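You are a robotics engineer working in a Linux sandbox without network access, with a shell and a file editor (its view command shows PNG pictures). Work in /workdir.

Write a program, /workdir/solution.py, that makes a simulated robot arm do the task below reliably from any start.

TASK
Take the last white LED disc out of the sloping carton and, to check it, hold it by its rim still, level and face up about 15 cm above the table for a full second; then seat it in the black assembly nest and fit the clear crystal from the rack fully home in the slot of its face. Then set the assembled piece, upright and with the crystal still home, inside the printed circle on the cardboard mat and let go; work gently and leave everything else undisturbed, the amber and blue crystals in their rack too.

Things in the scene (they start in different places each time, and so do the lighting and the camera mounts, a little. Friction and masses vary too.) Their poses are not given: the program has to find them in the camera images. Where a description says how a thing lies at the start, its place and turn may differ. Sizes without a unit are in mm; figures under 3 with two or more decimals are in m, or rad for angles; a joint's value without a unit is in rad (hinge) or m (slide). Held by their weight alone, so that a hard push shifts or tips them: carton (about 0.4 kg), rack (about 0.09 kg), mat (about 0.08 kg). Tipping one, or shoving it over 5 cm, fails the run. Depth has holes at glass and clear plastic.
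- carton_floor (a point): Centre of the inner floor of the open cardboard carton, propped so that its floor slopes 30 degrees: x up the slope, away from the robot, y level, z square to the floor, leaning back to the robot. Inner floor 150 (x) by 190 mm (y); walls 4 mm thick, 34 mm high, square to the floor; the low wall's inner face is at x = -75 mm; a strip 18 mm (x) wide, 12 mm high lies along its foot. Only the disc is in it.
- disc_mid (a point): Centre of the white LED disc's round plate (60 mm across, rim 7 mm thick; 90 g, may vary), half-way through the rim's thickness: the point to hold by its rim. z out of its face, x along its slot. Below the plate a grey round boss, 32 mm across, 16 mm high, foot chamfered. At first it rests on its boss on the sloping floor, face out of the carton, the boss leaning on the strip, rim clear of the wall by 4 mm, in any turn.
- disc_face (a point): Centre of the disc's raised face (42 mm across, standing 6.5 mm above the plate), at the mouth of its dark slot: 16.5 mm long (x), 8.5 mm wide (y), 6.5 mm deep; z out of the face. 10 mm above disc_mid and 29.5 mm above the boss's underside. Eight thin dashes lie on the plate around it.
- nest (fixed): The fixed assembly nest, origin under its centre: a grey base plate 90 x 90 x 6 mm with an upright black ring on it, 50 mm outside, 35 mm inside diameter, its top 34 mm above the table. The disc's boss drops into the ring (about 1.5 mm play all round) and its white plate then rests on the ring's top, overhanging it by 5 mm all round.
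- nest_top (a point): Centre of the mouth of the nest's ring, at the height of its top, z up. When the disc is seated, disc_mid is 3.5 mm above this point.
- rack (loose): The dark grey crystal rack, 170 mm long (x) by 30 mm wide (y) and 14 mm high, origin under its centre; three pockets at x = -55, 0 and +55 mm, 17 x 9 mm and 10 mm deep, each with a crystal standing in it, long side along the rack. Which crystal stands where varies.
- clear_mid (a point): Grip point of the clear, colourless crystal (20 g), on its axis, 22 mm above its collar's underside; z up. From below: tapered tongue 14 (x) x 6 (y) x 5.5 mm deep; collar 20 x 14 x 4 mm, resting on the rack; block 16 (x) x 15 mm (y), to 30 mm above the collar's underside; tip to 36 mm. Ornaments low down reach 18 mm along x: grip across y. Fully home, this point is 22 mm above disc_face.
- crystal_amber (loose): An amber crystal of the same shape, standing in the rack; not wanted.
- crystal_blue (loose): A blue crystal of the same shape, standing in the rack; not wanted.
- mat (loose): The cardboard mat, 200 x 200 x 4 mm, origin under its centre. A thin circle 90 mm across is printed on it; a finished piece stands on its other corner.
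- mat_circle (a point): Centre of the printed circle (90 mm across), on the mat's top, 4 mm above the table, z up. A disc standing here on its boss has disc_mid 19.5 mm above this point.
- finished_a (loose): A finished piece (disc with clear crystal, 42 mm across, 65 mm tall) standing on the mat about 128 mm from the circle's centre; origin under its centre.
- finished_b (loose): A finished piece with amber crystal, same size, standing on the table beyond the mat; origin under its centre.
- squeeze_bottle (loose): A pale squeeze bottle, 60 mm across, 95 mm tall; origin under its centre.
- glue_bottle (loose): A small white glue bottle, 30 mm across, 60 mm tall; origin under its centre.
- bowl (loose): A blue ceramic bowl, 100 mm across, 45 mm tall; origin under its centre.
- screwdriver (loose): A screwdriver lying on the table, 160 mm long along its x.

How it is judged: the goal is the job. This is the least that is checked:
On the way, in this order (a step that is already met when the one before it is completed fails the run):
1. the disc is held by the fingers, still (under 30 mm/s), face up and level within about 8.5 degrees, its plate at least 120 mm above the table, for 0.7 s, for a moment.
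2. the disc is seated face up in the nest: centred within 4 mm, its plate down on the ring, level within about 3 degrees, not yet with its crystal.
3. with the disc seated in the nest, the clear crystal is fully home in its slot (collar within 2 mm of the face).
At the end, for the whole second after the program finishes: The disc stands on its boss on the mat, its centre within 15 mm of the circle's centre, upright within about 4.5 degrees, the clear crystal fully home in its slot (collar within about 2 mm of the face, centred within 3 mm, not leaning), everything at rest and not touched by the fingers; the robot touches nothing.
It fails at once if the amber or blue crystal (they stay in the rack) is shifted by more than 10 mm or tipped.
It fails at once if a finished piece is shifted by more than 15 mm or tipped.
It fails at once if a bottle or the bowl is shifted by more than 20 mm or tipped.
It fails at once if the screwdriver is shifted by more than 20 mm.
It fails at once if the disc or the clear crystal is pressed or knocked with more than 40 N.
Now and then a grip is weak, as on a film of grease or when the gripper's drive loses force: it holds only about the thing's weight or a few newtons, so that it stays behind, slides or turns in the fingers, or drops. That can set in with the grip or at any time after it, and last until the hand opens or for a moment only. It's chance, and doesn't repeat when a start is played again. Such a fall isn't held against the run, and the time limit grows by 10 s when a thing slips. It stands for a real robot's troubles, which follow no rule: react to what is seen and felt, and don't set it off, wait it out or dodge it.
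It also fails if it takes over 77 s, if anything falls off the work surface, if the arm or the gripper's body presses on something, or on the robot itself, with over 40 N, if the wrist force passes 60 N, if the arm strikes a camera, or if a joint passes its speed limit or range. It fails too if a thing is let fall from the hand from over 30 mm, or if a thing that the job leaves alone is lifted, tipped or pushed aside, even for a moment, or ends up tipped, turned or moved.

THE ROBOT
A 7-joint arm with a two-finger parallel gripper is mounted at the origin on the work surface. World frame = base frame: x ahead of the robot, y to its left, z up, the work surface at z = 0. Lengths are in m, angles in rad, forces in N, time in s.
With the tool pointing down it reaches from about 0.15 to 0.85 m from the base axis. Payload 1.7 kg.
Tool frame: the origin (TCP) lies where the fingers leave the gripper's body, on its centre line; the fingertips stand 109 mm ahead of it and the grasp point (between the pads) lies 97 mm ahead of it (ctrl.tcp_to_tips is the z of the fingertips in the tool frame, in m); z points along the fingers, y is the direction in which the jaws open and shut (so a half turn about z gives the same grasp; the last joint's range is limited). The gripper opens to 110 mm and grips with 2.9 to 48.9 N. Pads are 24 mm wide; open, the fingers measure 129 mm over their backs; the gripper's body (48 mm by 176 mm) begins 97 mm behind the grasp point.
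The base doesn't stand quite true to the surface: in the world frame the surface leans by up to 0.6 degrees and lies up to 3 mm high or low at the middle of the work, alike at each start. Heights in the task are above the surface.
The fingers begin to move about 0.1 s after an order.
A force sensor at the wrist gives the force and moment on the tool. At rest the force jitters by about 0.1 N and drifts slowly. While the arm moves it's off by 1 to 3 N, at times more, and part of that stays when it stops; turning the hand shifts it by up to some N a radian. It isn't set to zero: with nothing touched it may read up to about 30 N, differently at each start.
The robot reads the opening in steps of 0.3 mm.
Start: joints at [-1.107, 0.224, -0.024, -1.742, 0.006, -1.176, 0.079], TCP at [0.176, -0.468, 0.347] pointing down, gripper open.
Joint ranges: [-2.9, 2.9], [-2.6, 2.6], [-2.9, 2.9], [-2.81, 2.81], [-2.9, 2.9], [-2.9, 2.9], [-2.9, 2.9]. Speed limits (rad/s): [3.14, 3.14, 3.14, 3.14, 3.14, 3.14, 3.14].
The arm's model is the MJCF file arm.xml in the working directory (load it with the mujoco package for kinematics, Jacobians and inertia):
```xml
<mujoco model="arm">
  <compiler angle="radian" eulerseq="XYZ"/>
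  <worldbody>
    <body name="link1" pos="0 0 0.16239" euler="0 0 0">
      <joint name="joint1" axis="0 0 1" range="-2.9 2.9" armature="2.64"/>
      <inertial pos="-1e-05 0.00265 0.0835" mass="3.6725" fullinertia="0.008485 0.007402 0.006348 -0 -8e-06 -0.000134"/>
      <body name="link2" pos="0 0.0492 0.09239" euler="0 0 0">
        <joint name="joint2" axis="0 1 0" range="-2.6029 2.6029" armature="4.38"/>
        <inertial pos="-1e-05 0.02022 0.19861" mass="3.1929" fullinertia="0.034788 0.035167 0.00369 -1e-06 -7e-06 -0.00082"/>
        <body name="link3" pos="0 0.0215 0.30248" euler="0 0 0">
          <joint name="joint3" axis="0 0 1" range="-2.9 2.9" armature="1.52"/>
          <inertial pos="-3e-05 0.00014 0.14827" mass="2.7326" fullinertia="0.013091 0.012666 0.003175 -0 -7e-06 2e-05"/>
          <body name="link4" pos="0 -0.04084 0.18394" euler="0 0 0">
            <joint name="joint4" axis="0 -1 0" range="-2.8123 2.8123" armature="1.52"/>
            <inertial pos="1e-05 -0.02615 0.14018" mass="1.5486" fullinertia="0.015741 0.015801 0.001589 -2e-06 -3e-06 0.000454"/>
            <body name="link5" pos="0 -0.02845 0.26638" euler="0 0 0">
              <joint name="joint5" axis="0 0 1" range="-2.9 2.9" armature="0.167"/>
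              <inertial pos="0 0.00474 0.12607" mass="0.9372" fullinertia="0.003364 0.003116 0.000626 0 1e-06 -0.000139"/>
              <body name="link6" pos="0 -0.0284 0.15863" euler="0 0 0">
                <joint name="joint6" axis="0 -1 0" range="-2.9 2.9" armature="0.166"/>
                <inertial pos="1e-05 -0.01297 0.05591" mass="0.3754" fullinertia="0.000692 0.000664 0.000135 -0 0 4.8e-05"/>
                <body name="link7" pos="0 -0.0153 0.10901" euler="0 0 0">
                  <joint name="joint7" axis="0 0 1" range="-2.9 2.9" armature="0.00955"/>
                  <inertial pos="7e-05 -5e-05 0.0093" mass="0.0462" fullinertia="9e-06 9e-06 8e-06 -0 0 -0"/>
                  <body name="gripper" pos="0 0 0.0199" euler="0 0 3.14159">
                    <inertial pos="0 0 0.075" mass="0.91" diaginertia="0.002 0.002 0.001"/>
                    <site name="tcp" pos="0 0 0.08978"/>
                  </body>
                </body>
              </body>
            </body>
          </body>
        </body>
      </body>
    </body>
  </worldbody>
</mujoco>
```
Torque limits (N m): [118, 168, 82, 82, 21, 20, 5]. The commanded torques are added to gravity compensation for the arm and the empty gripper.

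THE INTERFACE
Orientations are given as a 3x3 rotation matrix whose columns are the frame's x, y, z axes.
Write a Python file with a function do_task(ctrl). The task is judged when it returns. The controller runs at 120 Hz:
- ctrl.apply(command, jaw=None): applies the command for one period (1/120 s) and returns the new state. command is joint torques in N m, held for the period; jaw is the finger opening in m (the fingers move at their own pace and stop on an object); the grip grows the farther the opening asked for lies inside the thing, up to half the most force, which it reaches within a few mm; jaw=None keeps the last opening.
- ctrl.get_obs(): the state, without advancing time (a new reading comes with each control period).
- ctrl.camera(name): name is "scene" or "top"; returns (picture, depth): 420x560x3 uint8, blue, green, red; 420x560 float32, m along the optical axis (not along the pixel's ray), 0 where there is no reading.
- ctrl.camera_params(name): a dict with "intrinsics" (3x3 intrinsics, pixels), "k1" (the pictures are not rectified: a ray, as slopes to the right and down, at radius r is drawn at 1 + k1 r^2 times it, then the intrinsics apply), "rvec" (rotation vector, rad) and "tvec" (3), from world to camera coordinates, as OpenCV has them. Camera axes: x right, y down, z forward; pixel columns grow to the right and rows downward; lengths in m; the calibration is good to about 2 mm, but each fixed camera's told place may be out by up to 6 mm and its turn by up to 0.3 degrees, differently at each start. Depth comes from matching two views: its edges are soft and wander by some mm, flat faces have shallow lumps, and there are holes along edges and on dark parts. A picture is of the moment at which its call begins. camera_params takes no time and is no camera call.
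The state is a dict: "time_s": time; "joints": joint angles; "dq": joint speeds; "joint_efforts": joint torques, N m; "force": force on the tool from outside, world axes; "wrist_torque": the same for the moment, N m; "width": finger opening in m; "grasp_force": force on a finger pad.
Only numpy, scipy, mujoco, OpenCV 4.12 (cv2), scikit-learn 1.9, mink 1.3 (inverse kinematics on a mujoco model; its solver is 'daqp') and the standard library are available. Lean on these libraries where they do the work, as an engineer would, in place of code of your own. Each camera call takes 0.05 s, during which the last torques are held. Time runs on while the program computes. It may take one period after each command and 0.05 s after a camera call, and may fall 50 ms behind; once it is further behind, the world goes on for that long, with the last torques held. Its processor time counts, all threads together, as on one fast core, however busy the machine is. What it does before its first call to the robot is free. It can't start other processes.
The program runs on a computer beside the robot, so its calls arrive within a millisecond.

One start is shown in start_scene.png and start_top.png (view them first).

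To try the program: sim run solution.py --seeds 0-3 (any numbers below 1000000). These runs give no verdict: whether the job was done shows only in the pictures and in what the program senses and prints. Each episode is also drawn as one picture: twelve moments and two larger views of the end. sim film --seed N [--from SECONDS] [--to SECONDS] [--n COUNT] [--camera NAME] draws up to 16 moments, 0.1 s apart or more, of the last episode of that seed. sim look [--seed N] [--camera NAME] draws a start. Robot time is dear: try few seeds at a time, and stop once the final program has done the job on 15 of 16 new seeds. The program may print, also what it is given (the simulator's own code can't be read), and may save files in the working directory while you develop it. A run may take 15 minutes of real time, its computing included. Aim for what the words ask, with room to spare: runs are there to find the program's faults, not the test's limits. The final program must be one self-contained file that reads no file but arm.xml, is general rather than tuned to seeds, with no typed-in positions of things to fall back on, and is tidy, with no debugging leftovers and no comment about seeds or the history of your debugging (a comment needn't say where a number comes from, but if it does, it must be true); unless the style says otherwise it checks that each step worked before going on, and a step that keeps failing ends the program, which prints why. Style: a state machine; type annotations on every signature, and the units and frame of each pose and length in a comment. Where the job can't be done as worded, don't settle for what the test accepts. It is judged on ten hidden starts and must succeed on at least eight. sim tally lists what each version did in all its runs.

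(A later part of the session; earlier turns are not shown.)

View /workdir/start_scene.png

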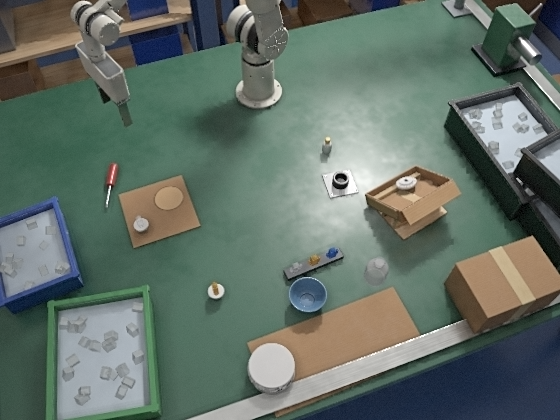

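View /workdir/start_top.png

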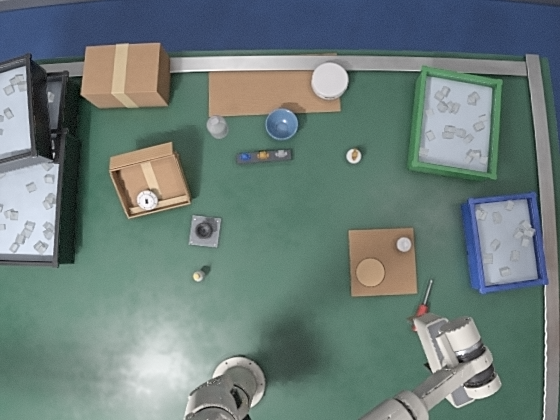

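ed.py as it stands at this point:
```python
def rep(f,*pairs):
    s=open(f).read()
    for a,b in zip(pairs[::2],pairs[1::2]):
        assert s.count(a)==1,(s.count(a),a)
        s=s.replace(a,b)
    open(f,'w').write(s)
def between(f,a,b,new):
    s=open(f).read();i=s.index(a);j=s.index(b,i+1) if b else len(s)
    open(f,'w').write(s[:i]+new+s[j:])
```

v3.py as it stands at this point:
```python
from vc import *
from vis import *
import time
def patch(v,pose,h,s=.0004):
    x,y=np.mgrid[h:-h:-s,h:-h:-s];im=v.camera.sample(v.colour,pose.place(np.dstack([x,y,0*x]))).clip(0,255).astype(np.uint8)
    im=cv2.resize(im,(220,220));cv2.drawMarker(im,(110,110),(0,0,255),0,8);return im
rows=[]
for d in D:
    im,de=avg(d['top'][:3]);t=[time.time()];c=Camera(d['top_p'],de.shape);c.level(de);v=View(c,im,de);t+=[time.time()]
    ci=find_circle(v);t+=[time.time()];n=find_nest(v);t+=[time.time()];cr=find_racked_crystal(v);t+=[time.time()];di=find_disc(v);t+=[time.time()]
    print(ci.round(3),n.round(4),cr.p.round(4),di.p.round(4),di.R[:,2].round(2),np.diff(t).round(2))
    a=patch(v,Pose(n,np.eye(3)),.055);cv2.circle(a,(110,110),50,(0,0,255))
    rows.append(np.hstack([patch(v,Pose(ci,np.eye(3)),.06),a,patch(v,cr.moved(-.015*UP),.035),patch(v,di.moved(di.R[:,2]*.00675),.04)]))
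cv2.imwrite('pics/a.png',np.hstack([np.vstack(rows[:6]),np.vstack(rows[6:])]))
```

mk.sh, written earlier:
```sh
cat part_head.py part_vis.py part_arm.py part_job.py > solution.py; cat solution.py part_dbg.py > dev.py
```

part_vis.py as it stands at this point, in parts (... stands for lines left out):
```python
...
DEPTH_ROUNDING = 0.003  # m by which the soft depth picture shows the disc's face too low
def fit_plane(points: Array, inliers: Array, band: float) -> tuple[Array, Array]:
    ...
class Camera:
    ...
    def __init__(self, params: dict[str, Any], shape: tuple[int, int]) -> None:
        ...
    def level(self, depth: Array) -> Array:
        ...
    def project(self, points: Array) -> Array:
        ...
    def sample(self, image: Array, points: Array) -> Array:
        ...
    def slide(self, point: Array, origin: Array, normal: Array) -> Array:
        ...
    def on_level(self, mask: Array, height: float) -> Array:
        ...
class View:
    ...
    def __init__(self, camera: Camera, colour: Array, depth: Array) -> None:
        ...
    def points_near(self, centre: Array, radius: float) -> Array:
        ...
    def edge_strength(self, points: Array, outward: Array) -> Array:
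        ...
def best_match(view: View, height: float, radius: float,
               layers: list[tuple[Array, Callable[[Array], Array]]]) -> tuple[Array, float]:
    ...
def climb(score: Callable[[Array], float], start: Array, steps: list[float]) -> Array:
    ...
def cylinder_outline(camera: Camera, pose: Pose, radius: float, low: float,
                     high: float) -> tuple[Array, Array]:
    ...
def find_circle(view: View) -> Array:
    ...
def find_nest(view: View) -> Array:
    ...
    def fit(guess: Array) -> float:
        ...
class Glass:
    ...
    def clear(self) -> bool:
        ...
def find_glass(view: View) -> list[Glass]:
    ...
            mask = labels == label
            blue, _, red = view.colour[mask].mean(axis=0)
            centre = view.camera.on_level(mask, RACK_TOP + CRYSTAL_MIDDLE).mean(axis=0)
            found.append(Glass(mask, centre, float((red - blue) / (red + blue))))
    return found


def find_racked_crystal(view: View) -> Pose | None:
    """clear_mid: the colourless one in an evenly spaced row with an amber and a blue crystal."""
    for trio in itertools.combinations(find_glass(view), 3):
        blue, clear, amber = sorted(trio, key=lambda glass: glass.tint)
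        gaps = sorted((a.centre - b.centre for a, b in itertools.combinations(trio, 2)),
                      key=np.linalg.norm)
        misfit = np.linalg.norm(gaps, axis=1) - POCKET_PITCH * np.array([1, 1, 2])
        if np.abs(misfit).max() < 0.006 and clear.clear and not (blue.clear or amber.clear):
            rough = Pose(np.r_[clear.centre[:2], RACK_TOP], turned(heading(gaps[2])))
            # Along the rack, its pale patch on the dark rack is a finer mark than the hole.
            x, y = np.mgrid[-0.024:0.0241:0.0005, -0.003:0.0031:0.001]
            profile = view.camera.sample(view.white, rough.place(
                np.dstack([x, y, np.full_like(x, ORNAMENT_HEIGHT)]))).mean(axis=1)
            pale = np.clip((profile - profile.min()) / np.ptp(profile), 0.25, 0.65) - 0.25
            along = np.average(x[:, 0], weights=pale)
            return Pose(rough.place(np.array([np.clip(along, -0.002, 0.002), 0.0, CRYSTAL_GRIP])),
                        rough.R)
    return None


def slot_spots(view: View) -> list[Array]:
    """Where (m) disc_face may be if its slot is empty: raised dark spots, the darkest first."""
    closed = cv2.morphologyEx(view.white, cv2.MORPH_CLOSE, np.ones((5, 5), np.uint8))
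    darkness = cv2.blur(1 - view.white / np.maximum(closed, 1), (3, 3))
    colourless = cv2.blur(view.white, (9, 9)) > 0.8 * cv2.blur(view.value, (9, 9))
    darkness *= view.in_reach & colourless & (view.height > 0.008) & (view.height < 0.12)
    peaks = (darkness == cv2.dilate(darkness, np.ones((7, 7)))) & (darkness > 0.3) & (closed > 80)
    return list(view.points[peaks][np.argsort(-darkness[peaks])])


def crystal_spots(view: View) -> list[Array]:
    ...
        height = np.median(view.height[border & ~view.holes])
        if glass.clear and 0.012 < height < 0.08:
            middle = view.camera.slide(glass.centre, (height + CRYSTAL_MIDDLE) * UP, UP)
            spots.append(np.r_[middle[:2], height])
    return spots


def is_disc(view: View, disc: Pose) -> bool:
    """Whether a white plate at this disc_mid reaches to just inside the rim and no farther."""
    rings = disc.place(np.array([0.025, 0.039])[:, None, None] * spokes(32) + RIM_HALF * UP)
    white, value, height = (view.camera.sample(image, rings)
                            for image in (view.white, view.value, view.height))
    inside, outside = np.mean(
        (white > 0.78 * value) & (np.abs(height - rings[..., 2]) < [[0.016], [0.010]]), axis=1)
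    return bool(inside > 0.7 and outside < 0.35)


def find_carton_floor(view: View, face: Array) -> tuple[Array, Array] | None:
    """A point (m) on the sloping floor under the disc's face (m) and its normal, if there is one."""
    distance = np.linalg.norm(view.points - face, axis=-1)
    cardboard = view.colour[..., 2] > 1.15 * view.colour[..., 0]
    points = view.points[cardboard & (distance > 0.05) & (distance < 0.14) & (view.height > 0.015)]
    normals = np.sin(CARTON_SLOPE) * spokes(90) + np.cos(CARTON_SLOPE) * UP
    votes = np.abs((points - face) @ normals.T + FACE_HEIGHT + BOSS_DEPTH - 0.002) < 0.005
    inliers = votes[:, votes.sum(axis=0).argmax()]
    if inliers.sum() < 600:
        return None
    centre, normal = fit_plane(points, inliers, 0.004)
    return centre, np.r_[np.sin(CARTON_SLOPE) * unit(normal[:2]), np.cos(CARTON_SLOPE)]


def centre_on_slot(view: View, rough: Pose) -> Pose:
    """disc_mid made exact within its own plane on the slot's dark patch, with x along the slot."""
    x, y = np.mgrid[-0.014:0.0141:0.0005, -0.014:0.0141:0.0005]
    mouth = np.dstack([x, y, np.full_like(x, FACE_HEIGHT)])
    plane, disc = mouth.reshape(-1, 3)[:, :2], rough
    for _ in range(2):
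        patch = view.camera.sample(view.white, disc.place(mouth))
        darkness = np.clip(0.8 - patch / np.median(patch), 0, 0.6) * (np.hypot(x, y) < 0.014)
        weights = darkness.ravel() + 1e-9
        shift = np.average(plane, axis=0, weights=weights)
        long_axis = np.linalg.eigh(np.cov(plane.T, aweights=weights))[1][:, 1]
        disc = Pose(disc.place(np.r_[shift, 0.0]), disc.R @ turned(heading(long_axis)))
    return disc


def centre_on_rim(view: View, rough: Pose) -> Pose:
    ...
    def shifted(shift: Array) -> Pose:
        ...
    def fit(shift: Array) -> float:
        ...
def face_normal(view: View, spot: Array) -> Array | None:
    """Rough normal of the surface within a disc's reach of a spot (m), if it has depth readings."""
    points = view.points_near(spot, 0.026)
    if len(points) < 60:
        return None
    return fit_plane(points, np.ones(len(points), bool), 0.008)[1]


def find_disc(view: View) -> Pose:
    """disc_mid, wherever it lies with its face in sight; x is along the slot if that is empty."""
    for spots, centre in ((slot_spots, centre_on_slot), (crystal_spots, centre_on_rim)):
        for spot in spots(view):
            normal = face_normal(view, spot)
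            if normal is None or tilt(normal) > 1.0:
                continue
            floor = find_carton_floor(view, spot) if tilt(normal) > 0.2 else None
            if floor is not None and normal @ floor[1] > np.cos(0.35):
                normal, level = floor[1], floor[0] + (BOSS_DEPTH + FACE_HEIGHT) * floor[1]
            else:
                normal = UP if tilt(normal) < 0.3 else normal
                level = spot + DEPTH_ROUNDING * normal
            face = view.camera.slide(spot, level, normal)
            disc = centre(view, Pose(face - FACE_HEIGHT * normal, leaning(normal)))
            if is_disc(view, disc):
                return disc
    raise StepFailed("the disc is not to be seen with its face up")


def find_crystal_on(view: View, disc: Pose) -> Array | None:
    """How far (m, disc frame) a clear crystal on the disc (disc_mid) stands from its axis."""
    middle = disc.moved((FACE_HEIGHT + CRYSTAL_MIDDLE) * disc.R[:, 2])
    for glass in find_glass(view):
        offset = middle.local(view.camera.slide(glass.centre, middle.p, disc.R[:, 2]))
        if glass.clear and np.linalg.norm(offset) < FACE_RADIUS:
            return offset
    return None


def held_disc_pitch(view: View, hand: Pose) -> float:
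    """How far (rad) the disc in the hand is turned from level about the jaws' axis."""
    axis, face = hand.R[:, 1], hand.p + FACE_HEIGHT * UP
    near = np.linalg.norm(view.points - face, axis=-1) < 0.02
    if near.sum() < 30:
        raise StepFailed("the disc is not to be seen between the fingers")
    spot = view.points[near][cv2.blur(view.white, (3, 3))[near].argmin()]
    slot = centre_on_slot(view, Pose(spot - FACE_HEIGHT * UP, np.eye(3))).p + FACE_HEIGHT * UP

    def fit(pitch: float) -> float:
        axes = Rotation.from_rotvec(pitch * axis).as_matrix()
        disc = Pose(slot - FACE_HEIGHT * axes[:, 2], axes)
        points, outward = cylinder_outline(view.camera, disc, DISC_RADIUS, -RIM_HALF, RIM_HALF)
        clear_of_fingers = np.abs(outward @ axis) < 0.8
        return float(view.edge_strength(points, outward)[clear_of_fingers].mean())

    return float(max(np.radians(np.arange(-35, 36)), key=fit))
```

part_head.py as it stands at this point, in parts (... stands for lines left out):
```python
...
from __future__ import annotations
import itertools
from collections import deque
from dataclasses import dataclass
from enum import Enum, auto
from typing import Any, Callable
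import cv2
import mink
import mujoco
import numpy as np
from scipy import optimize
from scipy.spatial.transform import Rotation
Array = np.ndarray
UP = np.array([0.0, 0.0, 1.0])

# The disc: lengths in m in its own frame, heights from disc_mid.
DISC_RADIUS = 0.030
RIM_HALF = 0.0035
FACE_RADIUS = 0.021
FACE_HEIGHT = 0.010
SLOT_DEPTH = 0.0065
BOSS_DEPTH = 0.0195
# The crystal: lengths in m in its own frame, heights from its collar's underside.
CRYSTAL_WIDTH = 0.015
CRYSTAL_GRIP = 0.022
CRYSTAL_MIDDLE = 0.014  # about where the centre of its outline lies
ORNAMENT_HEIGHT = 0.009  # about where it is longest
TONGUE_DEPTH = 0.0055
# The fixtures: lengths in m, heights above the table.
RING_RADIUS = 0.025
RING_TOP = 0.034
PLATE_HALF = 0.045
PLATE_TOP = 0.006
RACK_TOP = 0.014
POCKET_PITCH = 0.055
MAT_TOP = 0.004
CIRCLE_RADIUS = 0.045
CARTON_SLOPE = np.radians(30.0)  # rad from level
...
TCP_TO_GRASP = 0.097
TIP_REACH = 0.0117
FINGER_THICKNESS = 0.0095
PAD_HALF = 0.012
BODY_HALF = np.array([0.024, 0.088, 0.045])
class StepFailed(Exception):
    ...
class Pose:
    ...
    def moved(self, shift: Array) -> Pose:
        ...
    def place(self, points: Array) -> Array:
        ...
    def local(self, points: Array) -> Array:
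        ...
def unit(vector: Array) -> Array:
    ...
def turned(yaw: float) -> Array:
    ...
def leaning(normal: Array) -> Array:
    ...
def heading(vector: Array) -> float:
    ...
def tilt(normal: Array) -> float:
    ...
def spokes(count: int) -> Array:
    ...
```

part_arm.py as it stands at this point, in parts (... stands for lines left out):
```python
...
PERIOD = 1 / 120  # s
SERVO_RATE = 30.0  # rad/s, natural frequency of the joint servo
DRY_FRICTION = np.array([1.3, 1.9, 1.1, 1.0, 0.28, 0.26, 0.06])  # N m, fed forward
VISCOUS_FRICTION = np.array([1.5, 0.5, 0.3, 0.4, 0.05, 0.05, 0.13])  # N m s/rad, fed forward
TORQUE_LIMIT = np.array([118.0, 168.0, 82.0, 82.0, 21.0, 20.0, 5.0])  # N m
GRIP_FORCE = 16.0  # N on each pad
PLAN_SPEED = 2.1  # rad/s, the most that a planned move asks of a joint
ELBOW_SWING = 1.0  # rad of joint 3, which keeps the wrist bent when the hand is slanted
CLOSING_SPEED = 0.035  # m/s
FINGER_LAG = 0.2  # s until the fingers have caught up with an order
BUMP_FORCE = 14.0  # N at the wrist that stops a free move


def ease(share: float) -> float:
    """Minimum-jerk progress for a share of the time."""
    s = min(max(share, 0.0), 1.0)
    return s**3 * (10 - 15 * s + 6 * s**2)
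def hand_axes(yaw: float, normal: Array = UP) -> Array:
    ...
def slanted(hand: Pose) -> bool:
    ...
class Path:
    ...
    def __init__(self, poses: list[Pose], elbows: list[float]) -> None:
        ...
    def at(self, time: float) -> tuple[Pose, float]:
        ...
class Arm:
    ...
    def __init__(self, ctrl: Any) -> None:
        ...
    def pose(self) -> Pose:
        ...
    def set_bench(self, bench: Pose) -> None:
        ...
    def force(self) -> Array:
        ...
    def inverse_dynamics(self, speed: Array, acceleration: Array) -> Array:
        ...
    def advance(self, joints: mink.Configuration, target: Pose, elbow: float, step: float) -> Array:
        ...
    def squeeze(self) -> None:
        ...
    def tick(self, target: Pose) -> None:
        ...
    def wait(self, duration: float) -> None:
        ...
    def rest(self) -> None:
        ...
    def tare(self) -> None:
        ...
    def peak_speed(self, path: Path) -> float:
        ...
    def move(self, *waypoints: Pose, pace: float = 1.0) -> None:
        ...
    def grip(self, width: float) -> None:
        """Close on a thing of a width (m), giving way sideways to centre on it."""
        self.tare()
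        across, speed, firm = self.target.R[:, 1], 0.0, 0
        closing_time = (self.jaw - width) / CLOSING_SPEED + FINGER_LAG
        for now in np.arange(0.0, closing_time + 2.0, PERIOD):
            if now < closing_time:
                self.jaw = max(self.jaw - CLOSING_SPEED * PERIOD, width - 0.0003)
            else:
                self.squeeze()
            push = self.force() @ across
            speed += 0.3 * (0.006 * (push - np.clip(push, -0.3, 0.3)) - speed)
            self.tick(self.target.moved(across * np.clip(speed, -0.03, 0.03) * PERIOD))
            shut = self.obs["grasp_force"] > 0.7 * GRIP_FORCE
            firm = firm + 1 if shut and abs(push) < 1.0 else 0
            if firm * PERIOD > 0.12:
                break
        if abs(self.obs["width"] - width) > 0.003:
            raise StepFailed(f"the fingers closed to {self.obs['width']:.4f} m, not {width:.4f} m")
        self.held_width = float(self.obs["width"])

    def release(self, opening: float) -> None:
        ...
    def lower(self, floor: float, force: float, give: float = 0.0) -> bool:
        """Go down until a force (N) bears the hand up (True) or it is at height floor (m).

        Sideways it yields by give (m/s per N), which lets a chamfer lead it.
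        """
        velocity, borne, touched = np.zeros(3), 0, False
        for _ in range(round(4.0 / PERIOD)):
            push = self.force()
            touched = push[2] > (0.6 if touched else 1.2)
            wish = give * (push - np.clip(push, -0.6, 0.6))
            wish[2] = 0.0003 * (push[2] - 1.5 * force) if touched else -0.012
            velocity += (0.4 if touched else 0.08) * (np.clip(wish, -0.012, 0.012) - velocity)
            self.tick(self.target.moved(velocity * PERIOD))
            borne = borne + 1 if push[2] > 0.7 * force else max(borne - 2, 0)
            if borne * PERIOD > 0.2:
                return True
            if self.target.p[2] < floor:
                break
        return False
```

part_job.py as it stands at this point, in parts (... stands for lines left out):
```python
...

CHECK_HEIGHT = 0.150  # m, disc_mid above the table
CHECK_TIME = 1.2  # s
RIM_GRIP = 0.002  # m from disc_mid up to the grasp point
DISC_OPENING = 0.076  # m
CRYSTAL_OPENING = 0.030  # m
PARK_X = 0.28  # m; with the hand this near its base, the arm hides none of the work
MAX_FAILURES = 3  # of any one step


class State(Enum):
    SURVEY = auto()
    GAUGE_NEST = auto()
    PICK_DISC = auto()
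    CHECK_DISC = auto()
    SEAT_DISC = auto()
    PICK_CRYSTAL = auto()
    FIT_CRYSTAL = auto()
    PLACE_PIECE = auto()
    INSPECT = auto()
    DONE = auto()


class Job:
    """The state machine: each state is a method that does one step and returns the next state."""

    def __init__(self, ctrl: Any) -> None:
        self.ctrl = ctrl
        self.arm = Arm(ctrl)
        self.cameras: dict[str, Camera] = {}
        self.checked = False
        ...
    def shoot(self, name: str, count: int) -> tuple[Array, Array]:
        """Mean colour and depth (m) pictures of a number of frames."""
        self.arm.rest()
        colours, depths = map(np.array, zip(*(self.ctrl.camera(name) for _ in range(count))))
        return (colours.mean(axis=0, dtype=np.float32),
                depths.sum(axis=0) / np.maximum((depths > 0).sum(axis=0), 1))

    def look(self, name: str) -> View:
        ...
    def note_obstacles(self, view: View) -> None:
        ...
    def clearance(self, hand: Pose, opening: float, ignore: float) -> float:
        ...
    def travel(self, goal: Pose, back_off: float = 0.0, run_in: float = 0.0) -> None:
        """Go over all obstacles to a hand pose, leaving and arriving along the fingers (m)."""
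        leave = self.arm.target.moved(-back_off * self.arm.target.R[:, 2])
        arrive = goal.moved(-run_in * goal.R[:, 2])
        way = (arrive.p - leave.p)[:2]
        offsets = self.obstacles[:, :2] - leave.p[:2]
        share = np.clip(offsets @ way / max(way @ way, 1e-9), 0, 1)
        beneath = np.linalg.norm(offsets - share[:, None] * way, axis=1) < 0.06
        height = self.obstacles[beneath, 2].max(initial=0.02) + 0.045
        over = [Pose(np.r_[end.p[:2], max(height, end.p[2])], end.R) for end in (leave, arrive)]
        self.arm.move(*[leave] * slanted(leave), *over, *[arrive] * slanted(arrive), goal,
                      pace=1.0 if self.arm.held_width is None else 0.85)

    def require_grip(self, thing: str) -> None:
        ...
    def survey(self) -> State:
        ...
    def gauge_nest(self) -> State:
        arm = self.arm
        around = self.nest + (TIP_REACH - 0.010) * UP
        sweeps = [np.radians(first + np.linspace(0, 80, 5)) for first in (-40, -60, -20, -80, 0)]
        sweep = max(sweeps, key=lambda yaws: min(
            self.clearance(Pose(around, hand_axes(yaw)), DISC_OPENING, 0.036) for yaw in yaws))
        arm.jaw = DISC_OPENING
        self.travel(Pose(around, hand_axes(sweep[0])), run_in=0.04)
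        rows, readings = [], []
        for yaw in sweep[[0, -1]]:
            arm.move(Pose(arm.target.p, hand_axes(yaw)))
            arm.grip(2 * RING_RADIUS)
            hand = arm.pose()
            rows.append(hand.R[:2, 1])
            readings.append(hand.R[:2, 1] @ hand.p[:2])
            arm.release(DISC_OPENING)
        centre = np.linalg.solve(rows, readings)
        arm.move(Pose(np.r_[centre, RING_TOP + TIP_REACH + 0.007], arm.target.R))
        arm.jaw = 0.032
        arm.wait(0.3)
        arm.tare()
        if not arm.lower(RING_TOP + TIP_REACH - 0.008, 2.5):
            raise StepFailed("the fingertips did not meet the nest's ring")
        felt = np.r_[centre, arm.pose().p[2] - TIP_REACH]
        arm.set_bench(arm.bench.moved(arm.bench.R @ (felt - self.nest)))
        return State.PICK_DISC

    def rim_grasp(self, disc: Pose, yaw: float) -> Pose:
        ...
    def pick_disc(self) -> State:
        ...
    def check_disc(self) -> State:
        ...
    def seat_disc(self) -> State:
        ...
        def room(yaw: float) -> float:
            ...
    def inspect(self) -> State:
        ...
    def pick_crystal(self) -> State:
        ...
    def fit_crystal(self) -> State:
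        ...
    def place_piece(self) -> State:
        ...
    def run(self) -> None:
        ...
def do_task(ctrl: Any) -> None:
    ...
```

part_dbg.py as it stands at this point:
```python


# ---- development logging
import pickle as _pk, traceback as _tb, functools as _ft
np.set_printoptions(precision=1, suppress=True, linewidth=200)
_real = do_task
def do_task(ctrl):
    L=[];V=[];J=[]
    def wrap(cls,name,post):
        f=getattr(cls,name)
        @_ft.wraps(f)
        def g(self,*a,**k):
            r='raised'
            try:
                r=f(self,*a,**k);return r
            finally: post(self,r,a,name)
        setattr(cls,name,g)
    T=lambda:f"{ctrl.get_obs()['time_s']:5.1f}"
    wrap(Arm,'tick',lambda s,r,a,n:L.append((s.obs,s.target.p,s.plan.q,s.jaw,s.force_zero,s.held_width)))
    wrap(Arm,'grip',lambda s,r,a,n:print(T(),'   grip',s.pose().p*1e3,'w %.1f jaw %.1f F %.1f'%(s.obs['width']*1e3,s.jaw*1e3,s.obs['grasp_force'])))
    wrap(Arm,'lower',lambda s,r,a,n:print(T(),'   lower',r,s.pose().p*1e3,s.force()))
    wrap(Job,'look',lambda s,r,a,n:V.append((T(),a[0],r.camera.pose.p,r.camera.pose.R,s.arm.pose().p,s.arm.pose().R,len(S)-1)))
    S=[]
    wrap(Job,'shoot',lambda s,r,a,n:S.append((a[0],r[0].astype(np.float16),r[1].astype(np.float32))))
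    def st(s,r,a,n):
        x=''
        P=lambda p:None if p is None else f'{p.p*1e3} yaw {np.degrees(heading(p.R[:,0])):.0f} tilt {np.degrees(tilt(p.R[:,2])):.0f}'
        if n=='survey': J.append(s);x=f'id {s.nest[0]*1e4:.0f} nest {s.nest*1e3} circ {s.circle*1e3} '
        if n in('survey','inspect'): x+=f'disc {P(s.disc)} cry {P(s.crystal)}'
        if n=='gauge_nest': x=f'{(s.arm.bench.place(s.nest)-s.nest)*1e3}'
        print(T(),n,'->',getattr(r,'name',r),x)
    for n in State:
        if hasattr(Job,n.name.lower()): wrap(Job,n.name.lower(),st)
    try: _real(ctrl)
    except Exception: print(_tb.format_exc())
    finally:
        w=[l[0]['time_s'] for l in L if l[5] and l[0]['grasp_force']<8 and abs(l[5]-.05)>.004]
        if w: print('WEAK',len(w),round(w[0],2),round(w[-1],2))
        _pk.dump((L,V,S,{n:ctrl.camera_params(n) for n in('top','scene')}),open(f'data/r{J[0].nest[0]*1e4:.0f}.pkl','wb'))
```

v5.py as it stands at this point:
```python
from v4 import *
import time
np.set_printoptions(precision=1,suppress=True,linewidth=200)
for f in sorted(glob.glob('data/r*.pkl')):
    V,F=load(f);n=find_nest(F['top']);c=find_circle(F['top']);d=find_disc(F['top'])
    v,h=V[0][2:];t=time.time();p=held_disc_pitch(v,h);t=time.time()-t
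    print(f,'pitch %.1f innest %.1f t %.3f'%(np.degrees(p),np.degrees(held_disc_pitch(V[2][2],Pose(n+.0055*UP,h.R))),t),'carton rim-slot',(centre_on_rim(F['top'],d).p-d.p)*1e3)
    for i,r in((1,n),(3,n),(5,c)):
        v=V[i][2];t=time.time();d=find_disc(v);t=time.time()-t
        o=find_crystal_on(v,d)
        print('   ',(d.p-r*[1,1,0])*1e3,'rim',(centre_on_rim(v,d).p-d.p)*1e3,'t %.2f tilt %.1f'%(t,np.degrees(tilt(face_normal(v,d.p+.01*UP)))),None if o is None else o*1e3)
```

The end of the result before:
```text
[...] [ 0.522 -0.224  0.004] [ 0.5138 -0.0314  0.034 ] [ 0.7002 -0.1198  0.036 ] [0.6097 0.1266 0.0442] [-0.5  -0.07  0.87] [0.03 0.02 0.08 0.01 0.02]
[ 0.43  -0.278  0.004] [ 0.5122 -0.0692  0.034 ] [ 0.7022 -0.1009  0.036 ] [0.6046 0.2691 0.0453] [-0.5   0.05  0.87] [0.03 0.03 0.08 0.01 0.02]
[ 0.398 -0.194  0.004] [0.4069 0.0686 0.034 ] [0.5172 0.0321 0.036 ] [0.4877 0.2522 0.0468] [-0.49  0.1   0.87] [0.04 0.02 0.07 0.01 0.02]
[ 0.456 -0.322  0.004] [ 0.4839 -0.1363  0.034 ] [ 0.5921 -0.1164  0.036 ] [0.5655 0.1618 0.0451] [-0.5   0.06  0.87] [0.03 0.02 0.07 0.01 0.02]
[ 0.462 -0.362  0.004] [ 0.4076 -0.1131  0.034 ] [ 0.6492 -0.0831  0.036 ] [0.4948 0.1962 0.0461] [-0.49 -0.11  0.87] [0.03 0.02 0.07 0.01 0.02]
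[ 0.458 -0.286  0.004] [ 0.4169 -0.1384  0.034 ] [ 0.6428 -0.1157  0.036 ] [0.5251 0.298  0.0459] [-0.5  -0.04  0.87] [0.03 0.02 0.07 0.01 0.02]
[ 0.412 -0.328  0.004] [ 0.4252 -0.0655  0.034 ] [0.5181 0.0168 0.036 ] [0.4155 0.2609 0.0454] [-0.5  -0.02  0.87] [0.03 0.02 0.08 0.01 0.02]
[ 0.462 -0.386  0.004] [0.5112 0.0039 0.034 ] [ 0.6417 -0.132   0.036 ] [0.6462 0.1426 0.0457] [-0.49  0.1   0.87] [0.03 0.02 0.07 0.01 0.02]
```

```bash
cd /workdir; python - <<'E'
from ed import *
f='part_vis.py'
between(f,'def is_disc','def find_carton_floor','''def is_disc(view: View, disc: Pose, before: View | None) -> bool:
    """Whether a white plate is at this disc_mid, and was not in the earlier view, if given."""
    ring = disc.place(0.024 * spokes(32)[None] + RIM_HALF * UP)
    white, value, height = (view.camera.sample(image, ring)
                            for image in (view.white, view.value, view.height))
    plate = (white > 0.78 * value) & (np.abs(height - ring[..., 2]) < 0.016)
    new = before is None or np.median(height - view.camera.sample(before.height, ring)) > 0.007
    return bool(plate.mean() > 0.7 and new)


''')
between(f,'def find_disc(','def find_crystal_on','''def find_disc(view: View, first: View) -> Pose:
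    """disc_mid, in the carton or wherever it has got to since the first view.

    Its face must be in sight. x is along the slot if that is empty.
    """
    for spots, centre in ((slot_spots, centre_on_slot), (crystal_spots, centre_on_rim)):
        for spot in spots(view):
            normal = face_normal(view, spot)
            if normal is None or tilt(normal) > 1.0:
                continue
            floor = find_carton_floor(view, spot) if tilt(normal) > 0.15 else None
            in_carton = floor is not None and normal @ floor[1] > np.cos(0.4)
            if in_carton:
                normal, level = floor[1], floor[0] + (BOSS_DEPTH + FACE_HEIGHT) * floor[1]
            else:
                normal = UP if tilt(normal) < 0.33 else normal
                level = spot + DEPTH_ROUNDING * normal
            face = view.camera.slide(spot, level, normal)
            disc = centre(view, Pose(face - FACE_HEIGHT * normal, leaning(normal)))
            if is_disc(view, disc, None if in_carton else first):
                return disc
    raise StepFailed("the disc is not to be seen with its face up")


''')
between(f,'def held_disc_pitch',None,'''def held_disc_pitch(view: View, hand: Pose) -> float:
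    """How far (rad) the held disc is off level about the jaws' axis; 0 if too little to tell."""
    axis, face = hand.R[:, 1], hand.p + FACE_HEIGHT * UP
    near = np.linalg.norm(view.points - face, axis=-1) < 0.02
    normal = face_normal(view, face)
    if normal is None or not near.any():
        raise StepFailed("the disc is not to be seen between the fingers")
    spot = view.points[near][cv2.blur(view.white, (3, 3))[near].argmin()]
    slot = centre_on_slot(view, Pose(spot - FACE_HEIGHT * UP, np.eye(3))).p + SLOT_MIDDLE * UP

    def fit(pitch: float) -> float:
        axes = Rotation.from_rotvec(pitch * axis).as_matrix()
        disc = Pose(slot - SLOT_MIDDLE * axes[:, 2], axes)
        points, outward = cylinder_outline(view.camera, disc, DISC_RADIUS, -RIM_HALF, RIM_HALF)
        clear_of_fingers = np.abs(outward @ axis) < 0.8
        return float(view.edge_strength(points, outward)[clear_of_fingers].mean())

    by_outline = float(max(np.radians(np.arange(-36, 37, 2)), key=fit))
    by_depth = np.arctan2(np.cross(UP, normal) @ axis, normal[2])
    # Either can be misled, by glare or by lumps, so they have to agree.
    agreed = by_depth * np.sign(by_outline) > 0.1 and abs(by_depth - by_outline) < 0.25
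    return by_outline if agreed and abs(by_outline) > 0.12 else 0.0


''')
rep(f,'''    mouth = np.dstack([x, y, np.full_like(x, FACE_HEIGHT)])
    plane, disc = mouth.reshape''','''    grid = np.dstack([x, y, np.full_like(x, SLOT_MIDDLE)])
    plane, disc = grid.reshape''','disc.place(mouth)','disc.place(grid)','view.height < 0.12','view.height < 0.11')
rep('part_head.py','SLOT_DEPTH = 0.0065','SLOT_MIDDLE = 0.00675')
f='part_arm.py'
rep(f,'''        self.held_width = float(self.obs["width"])
''','''        if self.grip_is_weak():
            raise StepFailed("the fingers do not build up their force")
        self.held_width = float(self.obs["width"])

    def grip_is_weak(self) -> bool:
        return self.obs["grasp_force"] < 0.5 * GRIP_FORCE
''','range(round(4.0 / PERIOD))','range(round(5.0 / PERIOD))','else -0.012','else -TOUCH_SPEED',
'''            velocity += (0.4 if touched else 0.08) * (np.clip(wish, -0.012, 0.012) - velocity)
''','''            wish = np.clip(wish, -TOUCH_SPEED, TOUCH_SPEED)
            velocity += (0.4 if touched else 0.08) * (wish - velocity)
''','BUMP_FORCE =','TOUCH_SPEED = 0.012  # m/s\nBUMP_FORCE =')
E
cat > part_job.py <<'E'
# ---------------------------------------------------------------------------------- the job

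CHECK_HEIGHT = 0.150  # m, disc_mid above the table
CHECK_TIME = 1.3  # s
RIM_GRIP = 0.002  # m from disc_mid up to the grasp point
GAUGE_OPENING = 0.078  # m
DISC_OPENING = 0.076  # m
CRYSTAL_OPENING = 0.030  # m
PRESS_FORCE = 3.0  # N
PRESS_GIVE = 0.005  # m/s per N
PARK_X = 0.28  # m; with the hand this near its base, the arm hides none of the work
PARK_HEIGHT = 0.13  # m
MAX_FAILURES = 3  # of any one step
# Where to try in turn: offsets (x, y) in m, hand frame. The jaws centre a thing in y, not in x.
SEAT_TRIES = 0.001 * np.array([(0, 0), (3.5, 0), (-3.5, 0), (7, 0), (-7, 0), (10, 0), (-10, 0)])
SLOT_TRIES = 0.001 * np.array([(0, 0), (2, 0), (-2, 0), (0, 2), (0, -2), (4, 0), (-4, 0)])


class State(Enum):
    SURVEY = auto()
    GAUGE_NEST = auto()
    PICK_DISC = auto()
    CHECK_DISC = auto()
    SEAT_DISC = auto()
    PICK_CRYSTAL = auto()
    FIT_CRYSTAL = auto()
    RETURN_CRYSTAL = auto()
    SET_ON_MAT = auto()
    INSPECT = auto()
    DONE = auto()


class Job:
    """The state machine: each state is a method that does one step and returns the next state."""

    first_view: View  # from the top, before anything is moved
    obstacles: Array  # points (m) on everything that stands on the table
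    nest: Array  # nest_top, m
    circle: Array  # mat_circle, m
    disc: Pose  # disc_mid as last seen
    crystal: Pose  # clear_mid as last seen
    pocket: Pose  # clear_mid in the rack
    slot_yaw: float  # rad, as last seen empty

    def __init__(self, ctrl: Any) -> None:
        self.ctrl = ctrl
        self.arm = Arm(ctrl)
        self.start = self.arm.target
        self.cameras: dict[str, Camera] = {}
        self.failures = dict.fromkeys(State, 0)
        self.slot_in_hand = np.zeros(3)  # direction, hand frame
        self.pitch = 0.0  # rad about the hand's y that brings the held disc level
        self.checked = False  # the disc has been held up
        self.felt_home = False  # the crystal was felt to go all the way in
        self.assembled = False  # and was seen there afterwards

    # Helpers of the states.

    def shoot(self, name: str, count: int) -> tuple[Array, Array]:
        """Mean colour and depth (m) pictures of a number of frames."""
        self.arm.rest()
        colours, depths = map(np.array, zip(*(self.ctrl.camera(name) for _ in range(count))))
        return (colours.mean(axis=0, dtype=np.float32),
                depths.sum(axis=0) / np.maximum((depths > 0).sum(axis=0), 1))

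    def look(self, name: str) -> View:
        return View(self.cameras[name], *self.shoot(name, 2))

    def clearance(self, hand: Pose, opening: float) -> float:
        """Least gap (m, at most 0.015) from the hand, at an opening (m), to all but its target."""
        points = hand.local(self.obstacles)
        spread = np.hypot(points[:, 0], points[:, 1])
        points = points[(spread > DISC_RADIUS + 0.007) & (spread < 0.12)]
        points[:, 1] = np.abs(points[:, 1])
        length = (TCP_TO_GRASP + TIP_REACH) / 2
        boxes = [([0, (opening + FINGER_THICKNESS) / 2, TIP_REACH - length],
                  [PAD_HALF, FINGER_THICKNESS / 2, length]),
                 ([0, 0, -TCP_TO_GRASP - BODY_HALF[2]], BODY_HALF)]
        return min(np.linalg.norm(np.maximum(np.abs(points - centre) - half, 0), axis=1)
                   .min(initial=0.015) for centre, half in boxes)

    def roomiest_yaw(self, room: Callable[[float], float]) -> float:
        """The hand yaw (rad) with the most room (m); of equals, the nearest to the present one."""
        now = heading(self.arm.target.R[:, 0])
        return max(np.radians(np.arange(-80, 81, 20)),
                   key=lambda yaw: room(yaw) - 0.002 * abs(yaw - now))

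    def travel(self, goal: Pose, back_off: float = 0.0, run_in: float = 0.0) -> None:
        """Go over all obstacles to a hand pose, leaving and arriving along the fingers (m)."""
        leave = self.arm.target.moved(-back_off * self.arm.target.R[:, 2])
        arrive = goal.moved(-run_in * goal.R[:, 2])
        way = (arrive.p - leave.p)[:2]
        offsets = self.obstacles[:, :2] - leave.p[:2]
        share = np.clip(offsets @ way / max(way @ way, 1e-9), 0, 1)
        beneath = np.linalg.norm(offsets - share[:, None] * way, axis=1) < 0.06
        height = self.obstacles[beneath, 2].max(initial=0.02) + 0.045
        waypoints = [Pose(np.r_[end.p[:2], max(height, end.p[2])], end.R)
                     for end in (leave, arrive)]
        if slanted(leave):
            waypoints.insert(0, leave)
        if slanted(arrive):
            waypoints.append(arrive)
        self.arm.move(*waypoints, goal, pace=1.0 if self.arm.held_width is None else 0.85)

    def carrying(self, disc_mid: Array, yaw: float) -> Pose:
        """The hand pose at a yaw (rad) that has the held disc level at disc_mid (m)."""
        return Pose(disc_mid + RIM_GRIP * UP,
                    hand_axes(yaw) @ Rotation.from_euler("y", self.pitch).as_matrix())

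    def require_grip(self) -> None:
        if self.arm.held_width is None:
            raise StepFailed("the part slipped from the fingers")

    def press(self, home: Pose, offset: Array) -> float:
        """Lower the held part at an offset (m, hand x-y); return how far (m) above home it stops."""
        arm = self.arm
        spot = home.place(np.r_[offset, 0.0])[:2]
        if np.linalg.norm(spot - arm.target.p[:2]) > 0.0005:
            lifted = arm.target.moved(0.003 * UP)
            arm.move(lifted, Pose(np.r_[spot, lifted.p[2]], home.R), pace=0.6)
        self.require_grip()
        arm.tare()
        borne = arm.lower(home.p[2] - 0.007, PRESS_FORCE, PRESS_GIVE)
        self.require_grip()
        if not borne and arm.pose().p[2] > home.p[2]:
            raise StepFailed("the part neither goes in nor comes to rest")
        return float(arm.pose().p[2] - home.p[2])

    # The states.

    def survey(self) -> State:
        """Find the table and everything that the job needs."""
        views, normals = {}, []
        for name, count in (("top", 3), ("scene", 1)):
            colour, depth = self.shoot(name, count)
            self.cameras[name] = Camera(self.ctrl.camera_params(name), depth.shape)
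            normals.append(self.cameras[name].level(depth))
            views[name] = View(self.cameras[name], colour, depth)
        view = self.first_view = views["top"]
        self.nest, self.circle = find_nest(view), find_circle(view)
        self.disc, self.pocket = find_disc(view, view), find_racked_crystal(view)
        self.obstacles = find_obstacles(view)
        lean, eye = leaning(unit(np.mean(normals, axis=0))), view.camera.pose.p
        origin = np.r_[(eye - lean @ eye)[:2], (self.nest - lean @ self.nest)[2]]  # m, world frame
        self.arm.set_bench(Pose(origin, lean))
        return State.GAUGE_NEST

    def gauge_nest(self) -> State:
        """Take out the camera's error: pinch the fixed ring two ways, then touch its top."""
        arm = self.arm
        on_ring = RING_TOP + TIP_REACH  # m, the hand's height with its tips on the ring
        around = np.r_[self.nest[:2], on_ring - 0.009]
        opening = arm.jaw = GAUGE_OPENING + 0.012 * self.failures[State.GAUGE_NEST]
        sweeps = [np.radians(first + np.linspace(0, 80, 5)) for first in (-40, -60, -20, -80, 0)]
        sweep = max(sweeps, key=lambda yaws: min(
            self.clearance(Pose(around, hand_axes(yaw)), opening) for yaw in yaws))
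        self.travel(Pose(np.r_[self.nest[:2], on_ring + 0.007], hand_axes(sweep[0])), run_in=0.03)
        arm.tare()
        if arm.lower(around[2], PRESS_FORCE):
            raise StepFailed("a finger landed on the nest's ring")
        directions, readings = [], []
        for yaw in sweep[[0, -1]]:
            arm.move(Pose(arm.target.p, hand_axes(yaw)))
            arm.grip(2 * RING_RADIUS)
            hand = arm.pose()
            directions.append(hand.R[:2, 1])
            readings.append(hand.R[:2, 1] @ hand.p[:2])
            arm.release(opening)
        centre = np.linalg.solve(directions, readings)
        arm.move(Pose(np.r_[centre, on_ring + 0.007], arm.target.R))
        arm.jaw = 2 * (RING_RADIUS - FINGER_THICKNESS)
        arm.wait(0.3)
        arm.tare()
        if not arm.lower(around[2], PRESS_FORCE):
            raise StepFailed("the fingertips did not meet the nest's ring")
        felt = np.r_[centre, arm.pose().p[2] - TIP_REACH]
        arm.set_bench(arm.bench.moved(arm.bench.R @ (felt - self.nest)))
        return State.PICK_DISC

    def pick_disc(self) -> State:
        """Grip the disc, bare or assembled, by its rim."""
        normal = self.disc.R[:, 2]

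        def grasp(yaw: float) -> Pose:
            return Pose(self.disc.p + RIM_GRIP * normal, hand_axes(yaw, normal))

        if tilt(normal) > 0.1:
            yaw = heading(normal)  # keeps the jaws level
        else:
            yaw = self.roomiest_yaw(lambda yaw: self.clearance(grasp(yaw), DISC_OPENING))
        self.arm.jaw = DISC_OPENING
        self.travel(grasp(yaw).moved(0.016 * normal), run_in=0.07 if self.assembled else 0.045)
        self.arm.move(grasp(yaw), pace=0.4)
        self.arm.grip(2 * DISC_RADIUS)
        self.slot_in_hand, self.pitch = self.arm.target.R.T @ self.disc.R[:, 0], 0.0
        if self.assembled:
            return State.SET_ON_MAT
        return State.SEAT_DISC if self.checked else State.CHECK_DISC

    def check_disc(self) -> State:
        """Hold the disc still and level over the nest, where the scene camera can see it."""
        arm = self.arm
        spot = np.r_[self.nest[:2], CHECK_HEIGHT]
        yaw = heading(self.cameras["scene"].pose.p - spot)
        self.travel(self.carrying(spot, yaw), back_off=0.05)
        for _ in range(MAX_FAILURES):
            for _ in range(round(CHECK_TIME / PERIOD)):
                self.require_grip()
                if arm.grip_is_weak():
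                    raise StepFailed("the grip on the disc went weak")
                arm.tick(arm.target)
            off_level = held_disc_pitch(self.look("scene"), arm.pose())
            if off_level == 0.0:
                self.checked = True
                return State.SEAT_DISC
            self.pitch -= off_level
            arm.move(self.carrying(spot, yaw), pace=0.6)
        raise StepFailed("the disc does not stay level in the fingers")

    def seat_disc(self) -> State:
        """Lower the boss into the ring until the plate rests on it."""
        seated = self.nest + RIM_HALF * UP
        fitting = seated + (FACE_HEIGHT + CRYSTAL_GRIP) * UP
        boss = BOSS_DEPTH - RIM_HALF  # m

        def room(yaw: float) -> float:
            slot = heading(hand_axes(yaw) @ self.slot_in_hand)
            return min(self.clearance(self.carrying(seated, yaw), DISC_OPENING),
                       self.clearance(Pose(fitting, hand_axes(slot)), CRYSTAL_OPENING))

        home = self.carrying(seated, self.roomiest_yaw(room))
        self.travel(home.moved((boss + 0.012) * UP))
        for offset in SEAT_TRIES:
            if self.press(home, offset) < 0.65 * boss:
                self.arm.release(DISC_OPENING)
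                return State.INSPECT
        raise StepFailed("the boss does not go into the nest's ring")

    def pick_crystal(self) -> State:
        """Grip the clear crystal across its block."""
        grasp = crystal_grasp(self.crystal)
        self.felt_home = False
        self.arm.jaw = CRYSTAL_OPENING
        self.travel(grasp.moved(0.028 * UP), run_in=0.03)
        self.arm.move(grasp, pace=0.5)
        self.arm.grip(CRYSTAL_WIDTH)
        return State.FIT_CRYSTAL

    def fit_crystal(self) -> State:
        """Lower the tongue into the slot until the collar rests on the face."""
        home = Pose(self.disc.p + (FACE_HEIGHT + CRYSTAL_GRIP) * UP, hand_axes(self.slot_yaw))
        self.travel(home.moved((TONGUE_DEPTH + 0.015) * UP), back_off=0.06, run_in=0.02)
        if self.press(home, SLOT_TRIES[0]) > 0.0018:
            # It missed the slot or has slid in the fingers; the bare face's height tells which.
            self.arm.move(self.arm.target.moved(TONGUE_DEPTH * UP), pace=0.6)
            face = self.press(home, np.array([0.0, 0.012]))
            if not any(self.press(home, offset) < face - TONGUE_DEPTH + 0.001
                       for offset in SLOT_TRIES):
                raise StepFailed("the crystal does not go home in the slot")
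        self.felt_home = self.arm.force()[2] > 0.5 * PRESS_FORCE
        self.arm.release(CRYSTAL_OPENING)
        return State.INSPECT

    def return_crystal(self) -> State:
        """Put the crystal back in its pocket, to take it afresh."""
        home = crystal_grasp(self.pocket)
        self.travel(home.moved((TONGUE_DEPTH + 0.015) * UP), back_off=0.02, run_in=0.04)
        self.press(home, np.zeros(2))
        self.arm.release(CRYSTAL_OPENING)
        return State.INSPECT

    def set_on_mat(self) -> State:
        """Stand the held disc in the printed circle."""
        yaw = np.clip(heading(self.arm.target.R[:, 0]), -1.5, 1.5)
        home = self.carrying(self.circle + BOSS_DEPTH * UP, yaw)
        self.travel(home.moved(0.012 * UP), back_off=0.045, run_in=0.02)
        if self.press(home, np.zeros(2)) > 0.0115:
            raise StepFailed("the disc came to rest above the mat")
        self.arm.release(DISC_OPENING)
        return State.INSPECT

    def inspect(self) -> State:
        """Draw back, see how the work stands and choose the step that is due."""
        hand = self.arm.target
        park = Pose(np.array([PARK_X, hand.p[1], PARK_HEIGHT]),
                    hand_axes(np.clip(heading(hand.R[:, 0]), -0.6, 0.6)))
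        self.travel(self.start if self.hidden else park,
                    back_off=np.clip(PARK_HEIGHT - hand.p[2], 0.0, 0.08))
        view = self.look("top")
        self.disc = find_disc(view, self.first_view)
        upright = tilt(self.disc.R[:, 2]) < 0.1
        seated = self.nest + RIM_HALF * UP
        in_nest = (upright and np.linalg.norm((self.disc.p - seated)[:2]) < 0.004
                   and abs(self.disc.p[2] - seated[2]) < 0.009)
        astray = find_crystal_on(view, self.disc)
        self.assembled = self.felt_home and astray is not None and np.linalg.norm(astray) < 0.0035
        if self.assembled and upright and np.linalg.norm((self.disc.p - self.circle)[:2]) < 0.008:
            return State.DONE
        if not in_nest:
            return State.PICK_DISC
        self.disc = Pose(view.camera.slide(self.disc.p, seated, UP), self.disc.R)
        if self.assembled or not self.checked:
            return State.PICK_DISC
        if astray is None:
            self.slot_yaw = heading(self.disc.R[:, 0])
            self.crystal = self.pocket = find_racked_crystal(view)
        else:
            self.crystal = Pose(self.disc.place(astray + (FACE_HEIGHT + CRYSTAL_GRIP) * UP),
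                                turned(self.slot_yaw))
        return State.PICK_CRYSTAL

    # Running them.

    def recover(self, failed: State) -> State:
        """The state that makes good a failed one: put down what is held, then look again."""
        arm = self.arm
        if failed in (State.SURVEY, State.GAUGE_NEST):
            return failed
        if arm.held_width is None:
            arm.jaw = DISC_OPENING if arm.obs["width"] > 0.04 else CRYSTAL_OPENING
            arm.wait(0.4)
            return State.INSPECT
        if arm.held_width < CRYSTAL_OPENING:
            return State.RETURN_CRYSTAL
        return State.SEAT_DISC if failed is State.CHECK_DISC else State.SET_ON_MAT

    def run(self) -> None:
        steps: dict[State, Callable[[], State]] = {
            State.SURVEY: self.survey,
            State.GAUGE_NEST: self.gauge_nest,
            State.PICK_DISC: self.pick_disc,
            State.CHECK_DISC: self.check_disc,
            State.SEAT_DISC: self.seat_disc,
            State.PICK_CRYSTAL: self.pick_crystal,
            State.FIT_CRYSTAL: self.fit_crystal,
            State.RETURN_CRYSTAL: self.return_crystal,
            State.SET_ON_MAT: self.set_on_mat,
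            State.INSPECT: self.inspect,
        }
        state = State.SURVEY
        for _ in range(MAX_STEPS):
            try:
                state, self.hidden = steps[state](), False
            except StepFailed as reason:
                self.failures[state] += 1
                print(f"{state.name} failed: {reason}")
                if self.failures[state] == MAX_FAILURES:
                    print(f"Giving up: {state.name} has failed {MAX_FAILURES} times.")
                    break
                state, self.hidden = self.recover(state), state is State.INSPECT
            if state is State.DONE:
                print("Done: the assembled piece stands in the circle.")
                break
        else:
            print("Giving up: the steps keep having to be done again.")
        self.arm.rest()


def do_task(ctrl: Any) -> None:
    cv2.setNumThreads(1)
    Job(ctrl).run()
E
python - <<'E'
from ed import *
rep('part_job.py','''afterwards
''','''afterwards
        self.hidden = False  # the last look missed a part, perhaps under the arm
''','''of any one step
''','''of any one step
MAX_STEPS = 36  # in all; the job takes 12 when nothing goes wrong
''','class State(Enum)','''def crystal_grasp(crystal: Pose) -> Pose:
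    """The hand pose that grips an upright crystal (clear_mid) across its y."""
    return Pose(crystal.p, hand_axes(heading(crystal.R[:, 0])))


class State(Enum)''')
rep('part_vis.py','def find_racked_crystal(view: View) -> Pose | None','''def find_obstacles(view: View) -> Array:
    """Points (m) on everything that stands on the table, with crystals at their full height."""
    solid = view.points[view.in_reach & (view.height > 0.012) & (view.height < 0.17)]
    glass = [view.camera.on_level(glass.mask, RACK_TOP + CRYSTAL_MIDDLE)
             + (CRYSTAL_TIP - CRYSTAL_MIDDLE) * UP for glass in find_glass(view)]
    return np.vstack([solid[::2], *glass])


def find_racked_crystal(view: View) -> Pose''','''                        rough.R)
    return None''','''                        rough.R)
    raise StepFailed("the clear crystal is not to be seen standing in the rack")''')
rep('part_head.py','CRYSTAL_MIDDLE =','CRYSTAL_TIP = 0.036\nCRYSTAL_MIDDLE =')
rep('part_dbg.py','P(s.crystal)','P(getattr(s,"crystal",None))')
E
sed -i "s/find_disc(F\['top'\])/find_disc(F['top'],F['top'])/;s/find_disc(v)/find_disc(v,F['top'])/" v5.py; sed -i 's/find_disc(v)/find_disc(v,v)/' v3.py
sh mk.sh; python v5.py;cat part_head.py part_vis.py > vis.py; python v3.py | cut -c70-
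```

```text
data/r4629.pkl pitch 0.0 innest 0.0 t 0.013 carton rim-slot [-0.5 -0.3 -0.3]
    [ 0.1  0.6 39.7] rim [ 0.2 -0.8  0. ] t 0.02 tilt 6.6 None
    [ 0.5  0.8 36.1] rim [-0.  -0.1  0. ] t 0.10 tilt 6.0 [ 0.7 -0.8  0. ]
    [-1.1  0.4 24.4] rim [0. 0. 0.] t 0.08 tilt 1.7 [ 1.2 -0.3  0. ]
data/r4637.pkl pitch 14.0 innest 0.0 t 0.013 carton rim-slot [-0.1 -0.1 -0.1]
    [ 0.2 -0.3 38.6] rim [-0.1  0.3  0. ] t 0.01 tilt 2.9 None
    [ 0.2  0.1 37.4] rim [0. 0. 0.] t 0.07 tilt 4.0 [-0.2  0.8  0. ]
    [ 0.2 -0.6 25.3] rim [ 0. -0.  0.] t 0.10 tilt 6.1 [0.7 0.3 0. ]
data/r4844.pkl pitch 8.0 innest 0.0 t 0.013 carton rim-slot [ 0.4 -0.1  0.3]
    [ 1.6 -0.2 35.2] rim [-0.3 -0.4  0. ] t 0.01 tilt 2.1 None
    [ 1.1 -0.6 38.7] rim [ 0.  -0.1  0. ] t 0.05 tilt 1.0 [0.3 0.  0. ]
    [ 0.5 -0.4 22.6] rim [-0.  0.  0.] t 0.05 tilt 5.3 [ 0.9 -1.1  0. ]
data/r4872.pkl pitch 0.0 innest 0.0 t 0.013 carton rim-slot [ 0.3 -0.3  0.2]
    [ 0.7  1.  32.6] rim [ 0.1 -0.3  0. ] t 0.01 tilt 4.2 None
    [ 0.4  0.4 37.3] rim [0. 0. 0.] t 0.07 tilt 4.2 [-0.2 -0.1  0. ]
    [-0.3 -0.5 21.8] rim [0. 0. 0.] t 0.08 tilt 13.5 [-0.4 -0.5  0. ]
data/r5124.pkl pitch 0.0 innest 0.0 t 0.051 carton rim-slot [-0.3 -0.2 -0.2]
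    [ 1.   0.5 37.4] rim [-0.  -0.5  0. ] t 0.01 tilt 7.4 None
    [ 0.5  0.1 39.4] rim [-0. -0.  0.] t 0.08 tilt 0.5 [ 0.8 -0.2  0. ]
    [-0.8  1.6 23.8] rim [0. 0. 0.] t 0.06 tilt 4.5 [ 0.2 -0.1  0. ]
data/r5132.pkl pitch 0.0 innest 0.0 t 0.013 carton rim-slot [ 0.8 -0.2  0.5]
    [-0.8  0.9 39.8] rim [-0.1 -0.2  0. ] t 0.01 tilt 6.6 None
    [-0.8  0.7 39.6] rim [0. 0. 0.] t 0.09 tilt 5.8 [-0.5  0.9  0. ]
    [-0.1  0.  24.9] rim [0. 0. 0.] t 0.08 tilt 5.5 [0.1 0.5 0. ]
data/r5581.pkl pitch 0.0 innest 0.0 t 0.013 carton rim-slot [-0.1 -0.  -0.1]
    [-0.1  1.  36.6] rim [ 0.1 -0.5  0. ] t 0.01 tilt 3.1 None
    [ 0.1  0.5 36. ] rim [0. 0. 0.] t 0.07 tilt 4.8 [0.4 0.1 0. ]
    [-1.5  2.5 25.5] rim [0. 0. 0.] t 0.07 tilt 4.8 [ 0.1 -0.6  0. ]
 ] [0.484  0.329  0.0455] [-0.5   0.02  0.87] [0.05 0.05 0.1  0.01 0.03]
 ] [0.4881 0.194  0.0453] [-0.49 -0.1   0.87] [0.05 0.04 0.09 0.02 0.03]
 ] [0.4698 0.1824 0.0441] [-0.5   0.01  0.87] [0.03 0.02 0.07 0.01 0.01]
036 ] [0.621  0.1361 0.0444] [-0.47  0.17  0.87] [0.03 0.02 0.08 0.01 0.01]
036 ] [0.6087 0.1272 0.0436] [-0.5  -0.07  0.87] [0.03 0.02 0.08 0.01 0.02]
036 ] [0.6036 0.2705 0.0446] [-0.5   0.05  0.87] [0.03 0.02 0.07 0.01 0.02]
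[0.4864 0.2539 0.0459] [-0.49  0.1   0.87] [0.03 0.02 0.08 0.01 0.02]
036 ] [0.5643 0.1631 0.0443] [-0.5   0.06  0.87] [0.03 0.02 0.08 0.01 0.02]
036 ] [0.4935 0.1968 0.0454] [-0.49 -0.11  0.87] [0.03 0.02 0.08 0.01 0.02]
036 ] [0.5238 0.2992 0.0452] [-0.5  -0.04  0.87] [0.03 0.02 0.07 0.01 0.01]
 ] [0.4139 0.2621 0.0445] [-0.5  -0.02  0.87] [0.03 0.02 0.07 0.01 0.01]
 ] [0.6453 0.1439 0.045 ] [-0.49  0.1   0.87] [0.03 0.02 0.08 0.01 0.01]
```

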